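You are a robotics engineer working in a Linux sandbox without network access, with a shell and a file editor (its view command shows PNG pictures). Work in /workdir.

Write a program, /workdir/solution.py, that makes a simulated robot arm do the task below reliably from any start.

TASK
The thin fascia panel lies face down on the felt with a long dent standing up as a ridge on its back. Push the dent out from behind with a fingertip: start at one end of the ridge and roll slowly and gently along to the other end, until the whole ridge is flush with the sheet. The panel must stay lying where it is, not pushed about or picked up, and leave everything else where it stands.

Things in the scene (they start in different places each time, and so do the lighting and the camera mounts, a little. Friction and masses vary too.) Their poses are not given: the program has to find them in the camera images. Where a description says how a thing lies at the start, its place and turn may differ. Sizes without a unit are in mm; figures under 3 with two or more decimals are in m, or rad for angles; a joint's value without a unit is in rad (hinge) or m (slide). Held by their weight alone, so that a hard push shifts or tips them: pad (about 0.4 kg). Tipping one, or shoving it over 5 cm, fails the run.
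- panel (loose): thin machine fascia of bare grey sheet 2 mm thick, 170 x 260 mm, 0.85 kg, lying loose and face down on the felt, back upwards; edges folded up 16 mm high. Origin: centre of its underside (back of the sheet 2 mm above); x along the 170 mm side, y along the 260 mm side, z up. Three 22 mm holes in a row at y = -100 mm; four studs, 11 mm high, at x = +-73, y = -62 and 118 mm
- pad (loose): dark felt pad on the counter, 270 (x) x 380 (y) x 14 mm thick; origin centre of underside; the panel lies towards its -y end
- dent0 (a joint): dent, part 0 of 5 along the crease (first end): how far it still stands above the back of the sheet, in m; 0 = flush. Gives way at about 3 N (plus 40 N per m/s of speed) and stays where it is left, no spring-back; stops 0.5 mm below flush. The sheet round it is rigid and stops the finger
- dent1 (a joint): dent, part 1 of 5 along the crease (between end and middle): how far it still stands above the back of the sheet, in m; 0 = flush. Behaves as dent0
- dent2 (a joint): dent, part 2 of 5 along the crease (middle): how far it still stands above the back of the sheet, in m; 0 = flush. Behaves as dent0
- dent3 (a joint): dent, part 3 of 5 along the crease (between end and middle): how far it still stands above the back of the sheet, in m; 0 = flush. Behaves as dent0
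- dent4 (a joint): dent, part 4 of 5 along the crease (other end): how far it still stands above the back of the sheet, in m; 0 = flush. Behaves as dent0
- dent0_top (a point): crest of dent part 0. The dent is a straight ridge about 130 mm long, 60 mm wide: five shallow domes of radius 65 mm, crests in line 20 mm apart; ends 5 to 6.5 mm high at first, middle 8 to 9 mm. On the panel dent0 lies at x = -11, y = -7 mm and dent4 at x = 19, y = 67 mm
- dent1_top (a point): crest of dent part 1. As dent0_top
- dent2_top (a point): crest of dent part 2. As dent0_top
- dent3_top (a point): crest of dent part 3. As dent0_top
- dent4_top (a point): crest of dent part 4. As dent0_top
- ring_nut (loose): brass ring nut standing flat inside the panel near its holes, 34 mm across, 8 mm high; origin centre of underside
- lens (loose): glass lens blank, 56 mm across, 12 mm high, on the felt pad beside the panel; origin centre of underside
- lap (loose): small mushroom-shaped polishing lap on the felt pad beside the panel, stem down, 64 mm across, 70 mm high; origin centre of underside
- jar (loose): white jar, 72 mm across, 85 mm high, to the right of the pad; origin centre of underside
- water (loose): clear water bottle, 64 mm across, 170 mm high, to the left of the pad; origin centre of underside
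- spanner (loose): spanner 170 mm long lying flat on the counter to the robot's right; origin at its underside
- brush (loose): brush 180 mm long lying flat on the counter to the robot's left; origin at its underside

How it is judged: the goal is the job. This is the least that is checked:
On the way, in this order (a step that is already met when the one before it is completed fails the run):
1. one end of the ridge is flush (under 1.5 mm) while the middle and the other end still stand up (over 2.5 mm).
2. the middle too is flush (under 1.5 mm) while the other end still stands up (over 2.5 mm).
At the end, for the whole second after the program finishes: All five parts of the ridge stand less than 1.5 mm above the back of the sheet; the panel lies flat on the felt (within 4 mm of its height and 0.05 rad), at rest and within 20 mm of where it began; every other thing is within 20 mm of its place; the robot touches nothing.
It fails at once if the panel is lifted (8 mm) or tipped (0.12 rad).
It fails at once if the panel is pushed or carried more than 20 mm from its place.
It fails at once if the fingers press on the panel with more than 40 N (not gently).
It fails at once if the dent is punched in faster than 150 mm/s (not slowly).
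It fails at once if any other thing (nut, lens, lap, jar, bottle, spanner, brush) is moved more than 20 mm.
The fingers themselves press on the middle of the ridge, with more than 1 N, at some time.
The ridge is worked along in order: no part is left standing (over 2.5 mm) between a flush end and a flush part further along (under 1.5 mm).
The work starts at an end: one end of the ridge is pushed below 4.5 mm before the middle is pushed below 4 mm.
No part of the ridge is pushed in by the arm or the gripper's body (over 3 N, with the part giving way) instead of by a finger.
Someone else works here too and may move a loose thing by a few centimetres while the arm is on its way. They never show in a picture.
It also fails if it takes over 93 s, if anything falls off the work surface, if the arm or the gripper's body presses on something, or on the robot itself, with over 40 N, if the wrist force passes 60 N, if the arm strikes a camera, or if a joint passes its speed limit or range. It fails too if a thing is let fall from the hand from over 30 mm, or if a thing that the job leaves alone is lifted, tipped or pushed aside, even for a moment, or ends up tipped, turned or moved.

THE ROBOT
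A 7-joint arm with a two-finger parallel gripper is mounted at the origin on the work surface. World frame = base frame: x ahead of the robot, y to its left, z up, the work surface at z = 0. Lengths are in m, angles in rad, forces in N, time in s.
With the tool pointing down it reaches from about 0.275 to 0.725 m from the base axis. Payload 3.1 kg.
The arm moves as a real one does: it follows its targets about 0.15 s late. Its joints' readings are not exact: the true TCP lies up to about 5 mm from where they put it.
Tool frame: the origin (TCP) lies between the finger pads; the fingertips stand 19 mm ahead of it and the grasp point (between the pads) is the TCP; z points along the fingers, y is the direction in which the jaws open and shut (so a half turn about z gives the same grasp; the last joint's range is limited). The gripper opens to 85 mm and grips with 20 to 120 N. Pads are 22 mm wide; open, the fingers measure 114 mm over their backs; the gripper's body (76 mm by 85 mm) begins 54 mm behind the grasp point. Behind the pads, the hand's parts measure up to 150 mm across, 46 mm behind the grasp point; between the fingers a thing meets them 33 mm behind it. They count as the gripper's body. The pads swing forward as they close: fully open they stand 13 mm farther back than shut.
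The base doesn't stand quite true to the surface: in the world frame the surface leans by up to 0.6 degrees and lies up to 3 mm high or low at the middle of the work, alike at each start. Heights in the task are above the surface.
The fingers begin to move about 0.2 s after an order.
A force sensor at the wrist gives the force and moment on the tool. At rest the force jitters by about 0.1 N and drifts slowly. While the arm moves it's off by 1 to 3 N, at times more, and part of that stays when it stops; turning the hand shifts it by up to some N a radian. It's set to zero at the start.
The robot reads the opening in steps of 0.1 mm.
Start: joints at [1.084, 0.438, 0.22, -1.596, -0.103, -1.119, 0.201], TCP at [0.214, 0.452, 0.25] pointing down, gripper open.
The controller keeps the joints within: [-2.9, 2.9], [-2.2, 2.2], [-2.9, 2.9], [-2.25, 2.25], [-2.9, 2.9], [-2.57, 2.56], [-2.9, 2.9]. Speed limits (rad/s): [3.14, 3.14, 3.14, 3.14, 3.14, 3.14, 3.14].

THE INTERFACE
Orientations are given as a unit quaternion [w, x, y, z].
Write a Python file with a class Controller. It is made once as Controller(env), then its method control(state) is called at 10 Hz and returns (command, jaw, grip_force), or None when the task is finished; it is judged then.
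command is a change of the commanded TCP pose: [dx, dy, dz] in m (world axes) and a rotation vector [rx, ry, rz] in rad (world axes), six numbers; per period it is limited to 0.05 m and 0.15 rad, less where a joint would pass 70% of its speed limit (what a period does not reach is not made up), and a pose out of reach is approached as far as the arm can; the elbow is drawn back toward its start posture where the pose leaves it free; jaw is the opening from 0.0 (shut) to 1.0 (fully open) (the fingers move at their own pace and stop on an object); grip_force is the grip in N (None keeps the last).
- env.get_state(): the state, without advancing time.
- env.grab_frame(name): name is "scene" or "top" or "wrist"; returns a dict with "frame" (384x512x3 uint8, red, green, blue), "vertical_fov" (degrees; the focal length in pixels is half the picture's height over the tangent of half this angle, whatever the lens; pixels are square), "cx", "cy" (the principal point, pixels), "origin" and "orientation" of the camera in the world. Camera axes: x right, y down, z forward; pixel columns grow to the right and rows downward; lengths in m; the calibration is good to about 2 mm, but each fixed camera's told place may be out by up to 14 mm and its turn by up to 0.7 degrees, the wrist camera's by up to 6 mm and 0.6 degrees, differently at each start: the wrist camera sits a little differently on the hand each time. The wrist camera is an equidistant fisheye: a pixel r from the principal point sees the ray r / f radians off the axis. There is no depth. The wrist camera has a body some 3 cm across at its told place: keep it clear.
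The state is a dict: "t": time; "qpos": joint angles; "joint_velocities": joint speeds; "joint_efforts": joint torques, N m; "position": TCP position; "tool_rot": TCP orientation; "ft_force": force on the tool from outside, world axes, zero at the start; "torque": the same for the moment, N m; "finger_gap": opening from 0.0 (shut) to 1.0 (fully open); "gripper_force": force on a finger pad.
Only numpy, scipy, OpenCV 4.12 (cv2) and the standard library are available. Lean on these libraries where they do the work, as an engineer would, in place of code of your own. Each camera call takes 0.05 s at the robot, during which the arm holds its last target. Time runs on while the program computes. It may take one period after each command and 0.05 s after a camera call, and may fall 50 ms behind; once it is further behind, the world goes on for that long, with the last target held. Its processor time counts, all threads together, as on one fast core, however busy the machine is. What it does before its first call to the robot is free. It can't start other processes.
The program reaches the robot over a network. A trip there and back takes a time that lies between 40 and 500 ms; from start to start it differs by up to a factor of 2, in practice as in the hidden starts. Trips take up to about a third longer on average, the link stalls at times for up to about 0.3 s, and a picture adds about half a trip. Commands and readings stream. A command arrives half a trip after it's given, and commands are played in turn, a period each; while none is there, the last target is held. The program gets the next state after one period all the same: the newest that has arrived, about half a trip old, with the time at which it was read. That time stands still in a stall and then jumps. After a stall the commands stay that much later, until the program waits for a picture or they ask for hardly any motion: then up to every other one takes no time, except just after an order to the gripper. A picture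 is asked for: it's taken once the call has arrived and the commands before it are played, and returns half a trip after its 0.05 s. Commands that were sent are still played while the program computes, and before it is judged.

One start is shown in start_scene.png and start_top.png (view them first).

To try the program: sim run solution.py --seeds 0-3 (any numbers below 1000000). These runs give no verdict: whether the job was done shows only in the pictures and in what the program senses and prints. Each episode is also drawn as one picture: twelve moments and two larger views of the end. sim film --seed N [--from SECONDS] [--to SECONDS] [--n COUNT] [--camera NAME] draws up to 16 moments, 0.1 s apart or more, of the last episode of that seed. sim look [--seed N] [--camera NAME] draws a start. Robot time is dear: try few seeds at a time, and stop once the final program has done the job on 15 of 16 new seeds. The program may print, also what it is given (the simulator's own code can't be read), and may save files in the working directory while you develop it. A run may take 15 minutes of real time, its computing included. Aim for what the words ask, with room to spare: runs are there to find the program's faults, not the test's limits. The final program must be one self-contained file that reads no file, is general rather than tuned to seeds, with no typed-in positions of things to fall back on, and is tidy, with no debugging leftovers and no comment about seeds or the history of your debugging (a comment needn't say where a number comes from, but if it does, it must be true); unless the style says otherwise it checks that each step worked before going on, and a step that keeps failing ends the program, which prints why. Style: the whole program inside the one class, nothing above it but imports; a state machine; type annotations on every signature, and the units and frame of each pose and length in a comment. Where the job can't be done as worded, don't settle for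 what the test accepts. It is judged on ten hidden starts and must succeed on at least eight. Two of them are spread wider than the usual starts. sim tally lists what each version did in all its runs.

View /workdir/start_scene.png

View /workdir/start_top.png

```bash
cd /workdir; ls -la; sim --help; sim run --help; sim look --help; sim film --help; nproc; python3 -c "import cv2,scipy,numpy;print(cv2.__version__,scipy.__version__,numpy.__version__)"
```

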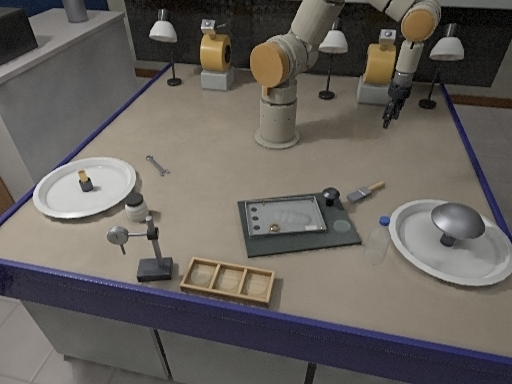

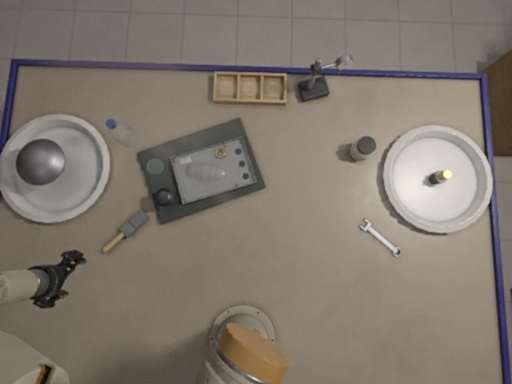

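```text
total 516
drwxr-xr-x  3 agent agent   4096 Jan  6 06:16 .
drwxr-xr-x 23 root  root    4096 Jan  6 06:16 ..
drwxr-xr-x  2 agent agent   4096 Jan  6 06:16 pics
-rw-r--r--  1 agent agent 277325 Jan  1  1970 start_scene.png
-rw-r--r--  1 agent agent 234196 Jan  1  1970 start_top.png
usage: sim [-h] {run,look,film,tally} ...

positional arguments:
  {run,look,film,tally}

options:
  -h, --help            show this help message and exit
usage: sim run [-h] [--seeds SEEDS] [--film] program

positional arguments:
  program

options:
  -h, --help     show this help message and exit
  --seeds SEEDS
  --film
usage: sim look [-h] [--seed SEED] [--camera CAMERA]

options:
  -h, --help       show this help message and exit
  --seed SEED
  --camera CAMERA
usage: sim film [-h] [--seed SEED] [--from START] [--to STOP] [--n N]
                [--camera CAMERA]

options:
  -h, --help       show this help message and exit
  --seed SEED
  --from START
  --to STOP
  --n N
  --camera CAMERA
4
4.12.0 1.16.1 2.3.5
```

```bash
cd /workdir; for s in 1 2 3 4 5 6; do sim look --seed $s --camera top; done; sim look --seed 1 --camera wrist; ls pics
```

```text
picture: /workdir/pics/look_1.png
picture: /workdir/pics/look_2.png
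picture: /workdir/pics/look_3.png
picture: /workdir/pics/look_4.png
picture: /workdir/pics/look_5.png
picture: /workdir/pics/look_6.png
picture: /workdir/pics/look_7.png
look_1.png
look_2.png
look_3.png
look_4.png
look_5.png
look_6.png
look_7.png
```

```bash
cd /workdir; python3 -c "
import cv2,numpy as np
im=[cv2.imread(f'pics/look_{i}.png') for i in range(1,8)]
print([i.shape for i in im])
cv2.imwrite('m.png',np.vstack([np.hstack(im[:3]),np.hstack(im[3:6])]))"
```

View /workdir/m.png

View /workdir/pics/look_7.png

```text
[(384, 512, 3), (384, 512, 3), (384, 512, 3), (384, 512, 3), (384, 512, 3), (384, 512, 3), (384, 512, 3)]
```

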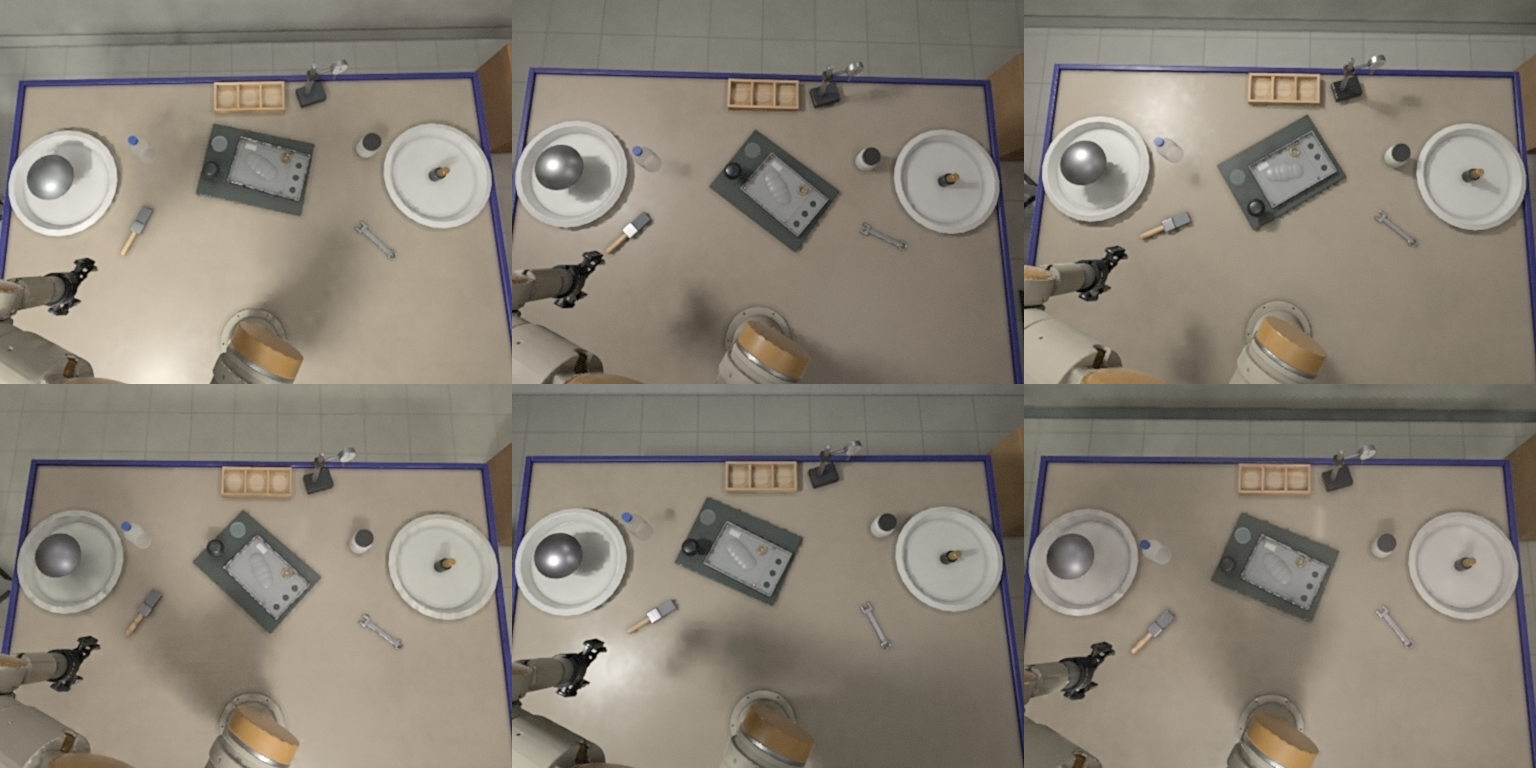

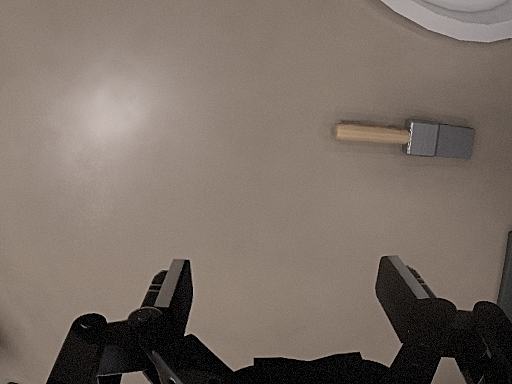

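```bash
cd /workdir; mkdir -p d; cat > probe0.py <<'E'
import numpy as np, pickle, time
class Controller:
    def __init__(s, env): s.env=env
    def control(s, st):
        print(st)
        for n in ['top','scene','wrist']:
            f=s.env.grab_frame(n); print(n,{k:v for k,v in f.items() if k!='frame'})
        print(s.env.get_state()['t'])
        return None
E
sim run probe0.py --seeds 1; python3 -c "
import cv2,numpy as np
im=[cv2.imread(f'pics/look_{i}.png') for i in range(1,7)]
im=[cv2.resize(i[100:260,180:340],None,fx=3.2,fy=3.2,interpolation=cv2.INTER_CUBIC) for i in im]
cv2.imwrite('m.png',np.vstack([np.hstack(im[:3]),np.hstack(im[3:6])]))"
```

View /workdir/m.png

```text
seed 1: ran (2.25 s)
  peaks (forces smoothed over 0.04 s; joint_speed as a share of its limit): {'wrist_N': 0.29, 'joint_speed': 0.0}
  printed:
    {'t': 0.0, 'qpos': array([ 1.08430578,  0.44518006,  0.22054026, -1.59596365, -0.10172434,
           -1.11935809,  0.20129771]), 'joint_velocities': array([-0.00689802, -0.00274511, -0.00545867,  0.00229317, -0.00184377,
            0.00040459,  0.00037469]), 'joint_efforts': array([ 2.10367025e-01, -6.25813856e+01, -3.09199600e+00,  3.08757064e+01,
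           -1.81207757e+00, -3.02865723e-02,  4.84485395e-03]), 'position': array([0.21309682, 0.45119956, 0.24646771]), 'tool_rot': array([ 0.00136841,  0.84505526,  0.53466434, -0.00371086]), 'ft_force': array([0., 0., 0.]), 'torque': array([ 0.0044489 , -0.01017887,  0.00301152]), 'gripper_force': 0.0, 'finger_gap': 1.0003278688524588}
    top {'vertical_fov': 58.071454019956775, 'cx': 258.9493943687814, 'cy': 188.07312175341133, 'origin': array([ 0.26842797, -0.01274459,  1.21306533]), 'orientation': array([ 0.06961258, -0.69670415,  0.7107886 , -0.0673571 ])}
    scene {'vertical_fov': 55.79406641368008, 'cx': 250.54067692388472, 'cy': 194.8869522883351, 'origin': array([1.47158278, 0.18694569, 0.86406003]), 'orientation': array([-0.26783593,  0.57129798,  0.70395374, -0.32608535])}
    wrist {'vertical_fov': 59.03010548351602, 'cx': 251.2133972343663, 'cy': 190.87384943013643, 'origin': array([0.23004033, 0.53225354, 0.36956557]), 'orientation': array([ 0.15659144,  0.96303059, -0.21625537, -0.03584454])}
    0.8333
1 run
```

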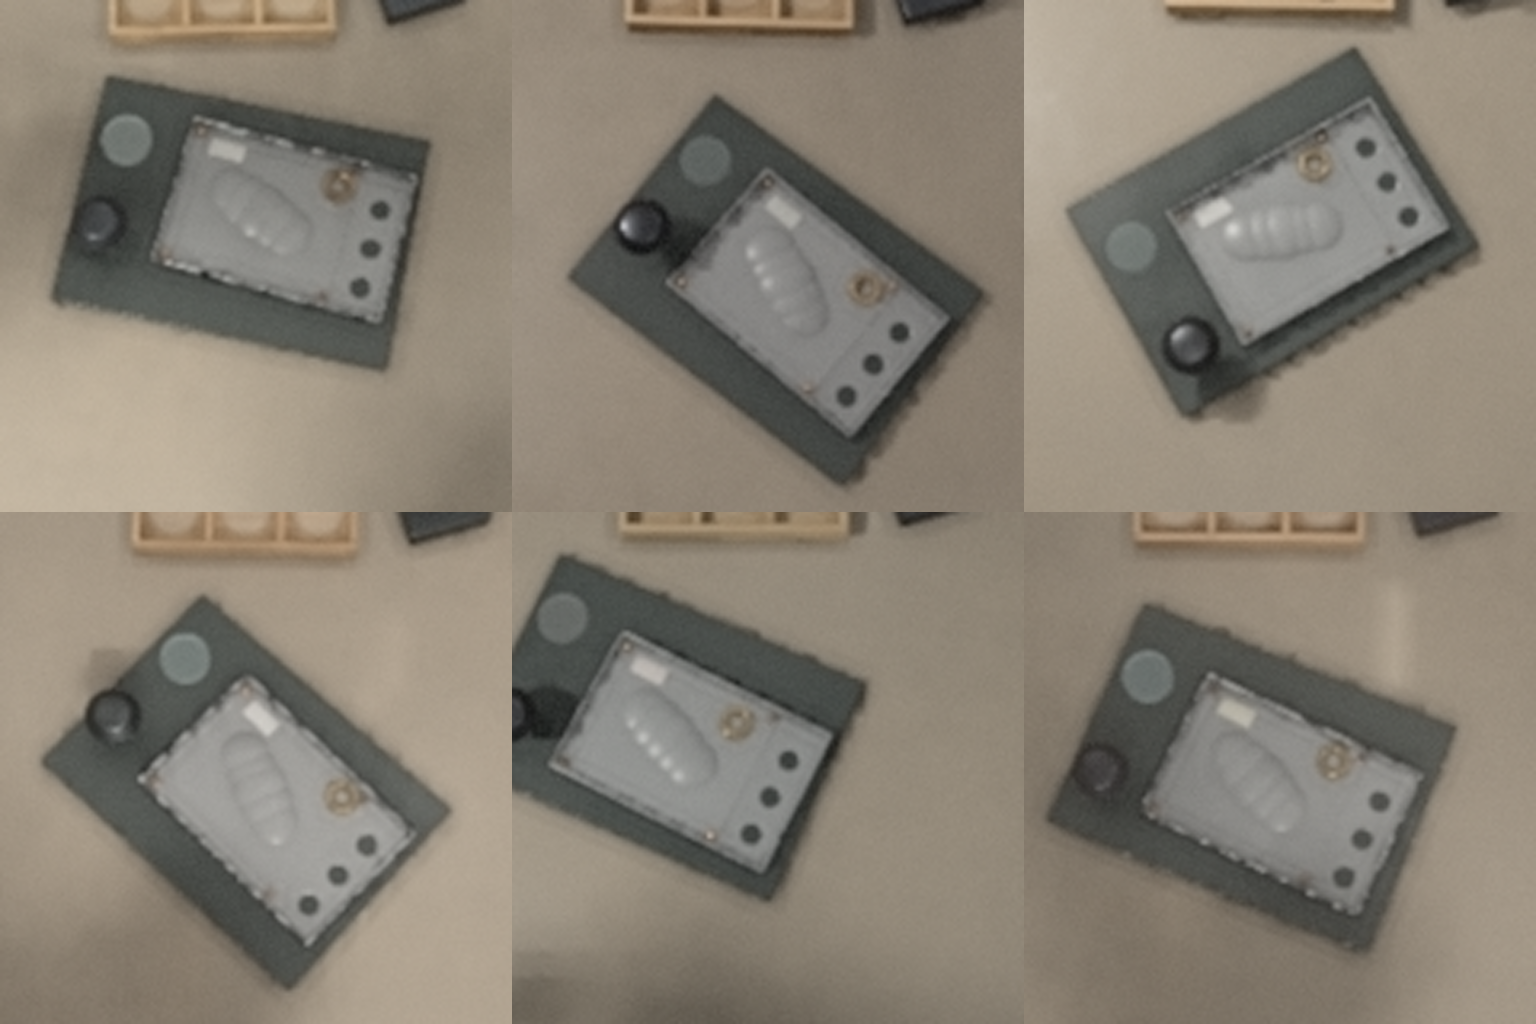

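```bash
cd /workdir; cat > probe1.py <<'E'
import numpy as np, pickle, time, cv2
from scipy.spatial.transform import Rotation as R
def rot(q): return R.from_quat(q,scalar_first=True)
def project(f,P,fish):
    c=(P-f['origin'])@rot(f['orientation']).as_matrix()
    F=192/np.tan(np.radians(f['vertical_fov'])/2)
    r=np.hypot(c[...,0],c[...,1])+1e-9
    k=F*np.arctan2(r,c[...,2])/r if fish else F/c[...,2]
    return (f['cx']+k*c[...,0]).astype('f4'),(f['cy']+k*c[...,1]).astype('f4')
def coarse(f):
    res=.004
    xs=np.arange(.1,.95,res); ys=np.arange(-.5,.5,res)
    X,Y=np.meshgrid(xs,ys); P=np.dstack([X,Y,X*0+.02])
    g=cv2.remap(cv2.cvtColor(f['frame'],cv2.COLOR_RGB2GRAY),*project(f,P,False),cv2.INTER_LINEAR).astype('f4')
    g=np.log(g+10)
    u=np.arange(-45,46)*res; U,V=np.meshgrid(u,u); best=(-1,)
    for a in np.radians(np.arange(0,360,4)):
        x=U*np.cos(a)+V*np.sin(a); y=-U*np.sin(a)+V*np.cos(a)
        t=((abs(x)<.085)&(abs(y)<.13)).astype('f4'); m=((abs(x)<.1)&(abs(y)<.145)).astype('f4')
        for hx in(-.04,0,.04): t[np.hypot(x-hx,y+.1)<.011]=0
        s=cv2.matchTemplate(g,t,cv2.TM_CCOEFF_NORMED,mask=m); s[~np.isfinite(s)]=0
        _,v,_,l=cv2.minMaxLoc(s)
        if v>best[0]: best=(v,xs[l[0]+45],ys[l[1]+45],a)
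    return best
def down(y): return R.from_euler('z',y)*R.from_euler('x',np.pi)
class Controller:
    def __init__(s, env): s.env=env; s.g=s.run(); s.log=[]; s.fr=[]; s.c=np.zeros(3)
    def control(s, st):
        s.st=st; c=next(s.g,None)
        s.log.append((st,s.c.copy()))
        if c is None:
            pickle.dump((s.log,s.fr),open(f'/workdir/d/p1_{s.id}.pkl','wb')); return None
        s.c+=c[:3]
        return c,0.0,60.
    def wait(s,n):
        for _ in range(n): yield np.zeros(6)
    def move(s,p,r,v=.2):
        d=np.r_[p-s.st['position'],(r*rot(s.st['tool_rot']).inv()).as_rotvec()]
        n=int(max(np.linalg.norm(d[:3])/v,np.linalg.norm(d[3:])/.7)*15)+3
        w=np.diff((1-np.cos(np.linspace(0,np.pi,n+1)))/2)
        for k in w: yield d*k
        yield from s.wait(10)
    def snap(s,n):
        f=s.env.grab_frame(n); s.fr.append((n,f,s.env.get_state())); return f
    def run(s):
        f=s.snap('top'); s.id=int(f['cx']*1000)
        t=time.process_time(); v,x,y,a=coarse(f); print(s.id,v,x,y,np.degrees(a),time.process_time()-t)
        Rz=R.from_euler('z',a); W=lambda p: Rz.apply(p)+[x,y,0]
        ya=a+np.arctan2(74,30); ya=(ya+np.pi)%(2*np.pi)-np.pi
        yield from s.move(W([0,-.03,.25]),down(ya)); s.snap('wrist')
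        yield from s.move(W([-.01,-.05,.16]),down(ya)); s.snap('wrist')
        yield from s.move(W([-.02,-.04,.06]),down(ya)); s.snap('wrist')
        yield from s.move(W([-.04,-.05,.047]),down(ya)); s.snap('wrist')
        f0=s.st['ft_force'][2]
        for i in range(120):
            if s.st['ft_force'][2]-f0>4: break
            yield np.array([0,0,-.0002,0,0,0])
        yield from s.wait(15)
        for i in range(20): yield np.array([0,0,.0001,0,0,0])
        yield from s.wait(10)
        yield from s.move(s.st['position']+[0,0,.05],down(ya))
E
sim run probe1.py --seeds 1-3; ls d pics
```

```text
seed 1: ran (26.34 s, 0.63 s of it while the program computed)
  peaks (forces smoothed over 0.04 s; joint_speed as a share of its limit): {'wrist_N': 17.19, 'joint_speed': 0.14}
  printed:
    258949 0.8095254302024841 0.5760000000000004 -0.0479999999999996 344.0 1.150302389
seed 2: ran (27.11 s, 0.82 s of it while the program computed)
  peaks (forces smoothed over 0.04 s; joint_speed as a share of its limit): {'wrist_N': 22.78, 'joint_speed': 0.14}
  printed:
    258949 0.8444156050682068 0.5040000000000003 -0.07999999999999963 320.0 1.037806122
seed 3: ran (26.76 s, 0.72 s of it while the program computed)
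  peaks (forces smoothed over 0.04 s; joint_speed as a share of its limit): {'wrist_N': 17.09, 'joint_speed': 0.21}
  printed:
    258949 0.8120393753051758 0.5640000000000004 -0.0479999999999996 32.0 0.9557251210000001
seed 1 drawn, picture: /workdir/pics/film_4_1.png
seed 2 drawn, picture: /workdir/pics/film_4_2.png
seed 3 drawn, picture: /workdir/pics/film_4_3.png
3 run
d:
p1_258949.pkl

pics:
film_4_1.png
film_4_2.png
film_4_3.png
look_1.png
look_2.png
look_3.png
look_4.png
look_5.png
look_6.png
look_7.png
```

```bash
cd /workdir; cat > v1.py <<'E'
import pickle,numpy as np,cv2
log,fr=pickle.load(open('d/p1_258949.pkl','rb'))
im=[f['frame'][...,::-1] for n,f,s in fr[1:]]
cv2.imwrite('m.png',cv2.resize(np.vstack([np.hstack(im[:2]),np.hstack(im[2:])]),None,fx=1.5,fy=1.5))
np.set_printoptions(precision=2,suppress=True)
p0=log[0][0]['position']
for i,(s,c) in enumerate(log):
    if i%4==0 or i>len(log)-95 and i<len(log)-15: print(i,round(s['t'],2),(p0+c)*1e3,s['position']*1e3,s['ft_force'],round(s['finger_gap'],3))
E
python3 v1.py
```

View /workdir/m.png

View /workdir/pics/film_4_3.png

```text
0 0.0 [213.1  451.2  246.47] [213.1  451.2  246.47] [0. 0. 0.] 1.0
4 1.48 [217.54 442.14 246.53] [213.26 451.45 246.64] [ 0.04 -0.29 -0.21] 1.0
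8 1.86 [230.57 415.55 246.7 ] [218.95 441.79 250.21] [-0.03 -0.41 -0.65] 0.393
12 2.3 [251.35 373.16 246.97] [235.03 409.68 250.73] [ 1.12  0.09 -0.04] 0.0
16 2.7 [278.5  317.75 247.32] [256.48 366.   251.02] [-0.69 -0.44 -0.3 ] 0.0
20 3.08 [310.26 252.95 247.73] [282.01 314.1  251.34] [ 0.31  0.38 -0.22] 0.0
24 3.49 [344.55 182.99 248.18] [314.7  247.57 251.78] [-0.96  0.2   0.14] 0.0
28 3.88 [379.13 112.45 248.63] [347.14 180.31 252.52] [-0.53  1.04  1.76] 0.0
32 4.3 [411.72  45.95 249.05] [383.82 105.85 253.87] [ 1.16  0.46 -0.2 ] 0.0
36 4.67 [440.21 -12.18 249.42] [413.77  43.63 254.2 ] [ 0.06 -0.05  1.47] 0.0
40 5.1 [462.73 -58.12 249.71] [439.88 -12.6  254.34] [ 0.42 -0.49 -1.03] 0.0
44 5.46 [477.8  -88.87 249.91] [459.5  -49.18 253.58] [-0.66 -0.84 -0.46] 0.0
48 5.9 [ 484.44 -102.41  250.  ] [477.79 -85.96 253.57] [ 0.45 -1.24  0.1 ] 0.0
52 6.29 [ 484.72 -102.98  250.  ] [ 485.08 -100.87  253.74] [ 0.15 -0.5  -0.01] 0.0
56 6.65 [ 484.72 -102.98  250.  ] [ 487.34 -102.39  252.7 ] [-0.04 -0.71 -0.67] 0.0
60 7.53 [ 484.19 -103.21  247.71] [ 485.55 -102.48  253.85] [ 0.24 -0.16  0.28] 0.0
64 7.9 [ 474.03 -107.71  203.15] [ 485.47 -102.86  250.62] [-0.99 -0.9   0.43] 0.0
68 8.31 [ 463.87 -112.22  158.59] [ 476.37 -105.31  206.1 ] [-0.15  0.77 -0.73] 0.0
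72 8.68 [ 463.35 -112.45  156.3 ] [ 466.11 -110.16  165.32] [ 0.37  0.22 -0.11] 0.0
76 9.12 [ 463.35 -112.45  156.3 ] [ 464.22 -112.73  160.22] [ 0.43 -0.57 -0.03] 0.0
80 9.91 [ 463.32 -112.1   153.87] [ 464.28 -111.92  159.63] [-0.1  -0.76  0.  ] 0.0
84 10.32 [ 462.8  -105.33  106.67] [ 466.38 -112.06  155.37] [ 0.6  -0.78  0.16] 0.0
88 10.69 [462.28 -98.56  59.48] [ 464.7  -104.23  104.41] [1.32 1.49 0.05] 0.0
92 11.1 [462.26 -98.21  57.05] [463.27 -98.08  62.82] [-0.78 -0.08 -0.21] 0.0
96 11.52 [462.26 -98.21  57.05] [463.84 -97.73  61.4 ] [ 0.16 -0.4   0.2 ] 0.0
100 12.26 [459.01 -97.46  55.02] [463.22 -97.8   60.84] [ 0.06 -0.53  0.39] 0.0
104 12.67 [440.1  -93.07  43.17] [455.46 -96.24  55.55] [ 0.7  -0.92  0.71] 0.0
108 13.07 [440.1  -93.07  43.17] [441.91 -92.61  47.24] [ 0.28 -0.44 -0.29] 0.0
112 13.47 [440.1  -93.07  43.17] [441.24 -92.56  46.99] [-0.13 -0.4   0.05] 0.0
116 14.22 [440.1  -93.07  42.57] [440.76 -92.47  46.83] [ 0.21 -0.57  0.03] 0.0
120 14.66 [440.1  -93.07  41.77] [440.04 -92.32  46.06] [0.55 0.19 0.24] 0.0
124 15.08 [440.1  -93.07  40.97] [441.07 -92.49  45.51] [-0.24 -0.18  0.09] 0.0
128 15.48 [440.1  -93.07  40.17] [441.22 -92.52  44.74] [-0.04 -0.31  0.47] 0.0
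132 15.88 [440.1  -93.07  39.37] [441.25 -92.52  43.97] [-0.4  -0.03  0.2 ] 0.0
136 16.27 [440.1  -93.07  38.57] [441.24 -92.53  43.16] [-0.2  -0.54  0.3 ] 0.0
137 16.38 [440.1  -93.07  38.37] [441.25 -92.53  42.97] [ 0.2  -0.33 -0.16] 0.0
138 16.45 [440.1  -93.07  38.17] [441.25 -92.53  42.82] [-0.03 -0.23  0.11] 0.0
139 16.59 [440.1  -93.07  37.97] [441.25 -92.52  42.53] [ 0.27 -0.29  0.32] 0.0
140 16.67 [440.1  -93.07  37.77] [441.24 -92.53  42.39] [ 0.03 -0.15 -0.17] 0.0
141 16.77 [440.1  -93.07  37.57] [441.25 -92.52  42.17] [-0.07 -0.31 -0.  ] 0.0
142 16.79 [440.1  -93.07  37.37] [441.25 -92.53  42.14] [ 0.12 -0.4   0.06] 0.0
143 16.97 [440.1  -93.07  37.17] [441.25 -92.53  41.79] [ 0.2  -0.51  0.05] 0.0
144 17.08 [440.1  -93.07  36.97] [441.24 -92.53  41.55] [-0.05  0.12  0.15] 0.0
145 17.18 [440.1  -93.07  36.77] [441.25 -92.53  41.38] [-0.23 -0.56 -0.05] 0.0
146 17.27 [440.1  -93.07  36.57] [441.25 -92.53  41.18] [-0.05 -0.29  0.06] 0.0
147 17.32 [440.1  -93.07  36.37] [441.25 -92.53  41.09] [ 0.05 -0.08 -0.02] 0.0
148 17.44 [440.1  -93.07  36.17] [441.25 -92.52  40.85] [-0.18 -0.45 -0.36] 0.0
149 17.59 [440.1  -93.07  35.97] [441.25 -92.52  40.55] [ 0.41 -0.36 -0.08] 0.0
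150 17.68 [440.1  -93.07  35.77] [441.25 -92.53  40.39] [-0.   -0.33 -0.07] 0.0
151 17.77 [440.1  -93.07  35.57] [441.24 -92.53  40.19] [-0.01 -0.54 -0.11] 0.0
152 17.85 [440.1  -93.07  35.37] [441.25 -92.53  40.04] [ 0.04 -0.39  0.07] 0.0
153 17.94 [440.1  -93.07  35.17] [441.25 -92.53  39.85] [-0.06 -0.4   0.1 ] 0.0
154 18.08 [440.1  -93.07  34.97] [441.25 -92.53  39.57] [ 0.24 -0.26  0.1 ] 0.0
155 18.18 [440.1  -93.07  34.77] [441.25 -92.53  39.39] [ 0.23 -0.61  0.17] 0.0
156 18.28 [440.1  -93.07  34.57] [441.25 -92.53  39.17] [ 0.07 -0.08  0.31] 0.0
157 18.38 [440.1  -93.07  34.37] [441.25 -92.53  38.97] [ 0.35 -0.52  0.34] 0.0
158 18.45 [440.1  -93.07  34.17] [441.24 -92.53  38.84] [ 0.16 -0.06  0.23] 0.0
159 18.52 [440.1  -93.07  33.97] [441.25 -92.53  38.69] [-0.13  0.16 -0.13] 0.0
160 18.68 [440.1  -93.07  33.77] [441.25 -92.53  38.39] [ 0.05 -0.43  0.26] 0.0
161 18.75 [440.1  -93.07  33.57] [441.25 -92.53  38.23] [ 0.11 -0.34  0.12] 0.0
162 18.88 [440.1  -93.07  33.37] [441.24 -92.53  37.97] [ 0.14 -0.16 -0.03] 0.0
163 18.97 [440.1  -93.07  33.17] [441.25 -92.53  37.8 ] [0.13 0.21 0.09] 0.0
164 18.97 [440.1  -93.07  32.97] [441.25 -92.53  37.8 ] [0.13 0.21 0.09] 0.0
165 19.17 [440.1  -93.07  32.77] [441.25 -92.53  37.4 ] [-0.18 -0.18  0.43] 0.0
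166 19.26 [440.1  -93.07  32.57] [441.23 -92.52  37.24] [-0.15 -0.3   0.21] 0.0
167 19.38 [440.1  -93.07  32.37] [441.25 -92.55  37.12] [-0.51  0.52  3.09] -0.0
168 19.49 [440.1  -93.07  32.17] [441.27 -92.57  37.07] [-1.71  1.49  8.55] -0.0
169 19.56 [440.1  -93.07  32.17] [441.26 -92.58  37.05] [-1.91  1.96 11.02] -0.0
170 19.68 [440.1  -93.07  32.17] [441.27 -92.58  37.02] [-2.84  2.7  15.87] -0.0
171 19.77 [440.1  -93.07  32.17] [441.29 -92.59  37.  ] [-3.27  3.39 19.31] -0.0
172 19.89 [440.1  -93.07  32.17] [441.29 -92.59  36.99] [-3.92  3.68 21.33] -0.0
173 19.97 [440.1  -93.07  32.17] [441.29 -92.59  36.99] [-3.92  3.81 21.62] -0.0
174 20.07 [440.1  -93.07  32.17] [441.28 -92.59  36.99] [-3.6   3.83 21.75] -0.0
175 20.18 [440.1  -93.07  32.17] [441.28 -92.6   36.99] [-4.2   3.99 21.96] -0.0
176 20.28 [440.1  -93.07  32.17] [441.29 -92.59  36.99] [-4.04  3.77 21.59] -0.0
177 20.36 [440.1  -93.07  32.17] [441.28 -92.6   36.99] [-4.09  3.84 22.14] -0.0
178 20.48 [440.1  -93.07  32.17] [441.29 -92.59  36.99] [-3.83  3.91 21.93] -0.0
179 20.58 [440.1  -93.07  32.17] [441.28 -92.6   36.99] [-3.94  3.86 22.05] -0.0
180 20.69 [440.1  -93.07  32.17] [441.29 -92.59  36.99] [-4.05  3.96 21.84] -0.0
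181 20.76 [440.1  -93.07  32.17] [441.29 -92.59  36.99] [-4.11  3.85 22.1 ] -0.0
182 20.87 [440.1  -93.07  32.17] [441.28 -92.59  36.99] [-3.98  3.62 22.11] -0.0
183 20.95 [440.1  -93.07  32.17] [441.29 -92.59  36.99] [-3.93  3.78 22.14] -0.0
184 21.07 [440.1  -93.07  32.27] [441.29 -92.59  36.99] [-4.1   3.81 22.27] -0.0
185 21.18 [440.1  -93.07  32.37] [441.29 -92.59  36.99] [-4.12  4.02 22.4 ] -0.0
186 21.29 [440.1  -93.07  32.47] [441.29 -92.59  36.99] [-3.98  3.87 22.13] -0.0
187 21.38 [440.1  -93.07  32.57] [441.29 -92.59  36.99] [-4.02  3.9  21.87] -0.0
188 21.49 [440.1  -93.07  32.67] [441.29 -92.59  36.99] [-4.    3.73 21.57] -0.0
189 21.57 [440.1  -93.07  32.77] [441.29 -92.6   36.99] [-4.26  3.74 21.38] -0.0
190 21.66 [440.1  -93.07  32.87] [441.28 -92.59  36.99] [-3.97  3.61 21.47] -0.0
191 21.77 [440.1  -93.07  32.97] [441.28 -92.59  36.99] [-4.17  3.7  21.27] -0.0
192 21.88 [440.1  -93.07  33.07] [441.28 -92.59  36.99] [-4.16  3.37 21.4 ] -0.0
193 21.96 [440.1  -93.07  33.17] [441.29 -92.59  36.99] [-4.11  3.54 21.  ] -0.0
194 22.07 [440.1  -93.07  33.27] [441.29 -92.59  37.  ] [-3.97  3.32 20.6 ] -0.0
195 22.17 [440.1  -93.07  33.37] [441.29 -92.59  37.  ] [-4.19  3.28 20.65] -0.0
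196 22.25 [440.1  -93.07  33.47] [441.28 -92.59  36.99] [-4.11  3.36 20.74] -0.0
197 22.37 [440.1  -93.07  33.57] [441.29 -92.59  36.99] [-4.19  3.38 20.63] -0.0
198 22.48 [440.1  -93.07  33.67] [441.29 -92.58  36.99] [-4.01  3.27 20.31] -0.0
199 22.59 [440.1  -93.07  33.77] [441.29 -92.59  37.  ] [-4.13  3.4  20.47] -0.0
200 22.69 [440.1  -93.07  33.87] [441.29 -92.59  37.  ] [-4.06  2.96 20.04] -0.0
201 22.77 [440.1  -93.07  33.97] [441.29 -92.59  37.  ] [-4.15  2.88 20.42] -0.0
202 22.87 [440.1  -93.07  34.07] [441.29 -92.59  37.  ] [-4.05  3.14 20.3 ] -0.0
203 22.97 [440.1  -93.07  34.17] [441.29 -92.59  37.  ] [-4.22  3.02 20.28] -0.0
204 23.07 [440.1  -93.07  34.17] [441.29 -92.6   37.  ] [-4.24  3.15 20.14] -0.0
205 23.18 [440.1  -93.07  34.17] [441.28 -92.59  36.99] [-4.19  3.16 20.27] -0.0
206 23.28 [440.1  -93.07  34.17] [441.29 -92.59  37.  ] [-4.5   2.9  20.42] -0.0
207 23.36 [440.1  -93.07  34.17] [441.29 -92.59  37.  ] [-4.23  3.12 20.14] -0.0
208 23.48 [440.1  -93.07  34.17] [441.29 -92.59  37.  ] [-4.52  2.94 20.15] -0.0
209 23.57 [440.1  -93.07  34.17] [441.29 -92.59  37.  ] [-4.26  2.95 20.16] -0.0
210 23.68 [440.1  -93.07  34.17] [441.28 -92.59  37.  ] [-4.23  3.05 20.18] -0.0
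211 23.78 [440.1  -93.07  34.17] [441.29 -92.59  37.  ] [-4.37  2.91 20.14] -0.0
212 23.89 [440.1  -93.07  34.17] [441.29 -92.59  37.  ] [-4.35  2.92 20.09] -0.0
213 23.97 [440.1  -93.07  34.17] [441.29 -92.59  37.  ] [-4.47  3.01 19.78] -0.0
214 24.09 [440.1  -93.07  37.52] [441.29 -92.59  37.  ] [-4.47  3.24 19.99] -0.0
216 24.24 [440.1  -93.07  59.17] [441.28 -92.59  37.  ] [-4.37  3.14 19.95] -0.0
220 24.65 [440.1  -93.07  84.17] [440.47 -92.79  58.93] [ 1.28 -1.69 -0.65] 0.0
224 25.02 [440.1  -93.07  84.17] [441.62 -92.23  87.53] [-0.01  0.13 -0.53] 0.0
228 25.48 [440.1  -93.07  84.17] [441.64 -92.02  87.99] [-0.37 -0.39 -0.17] 0.0
```

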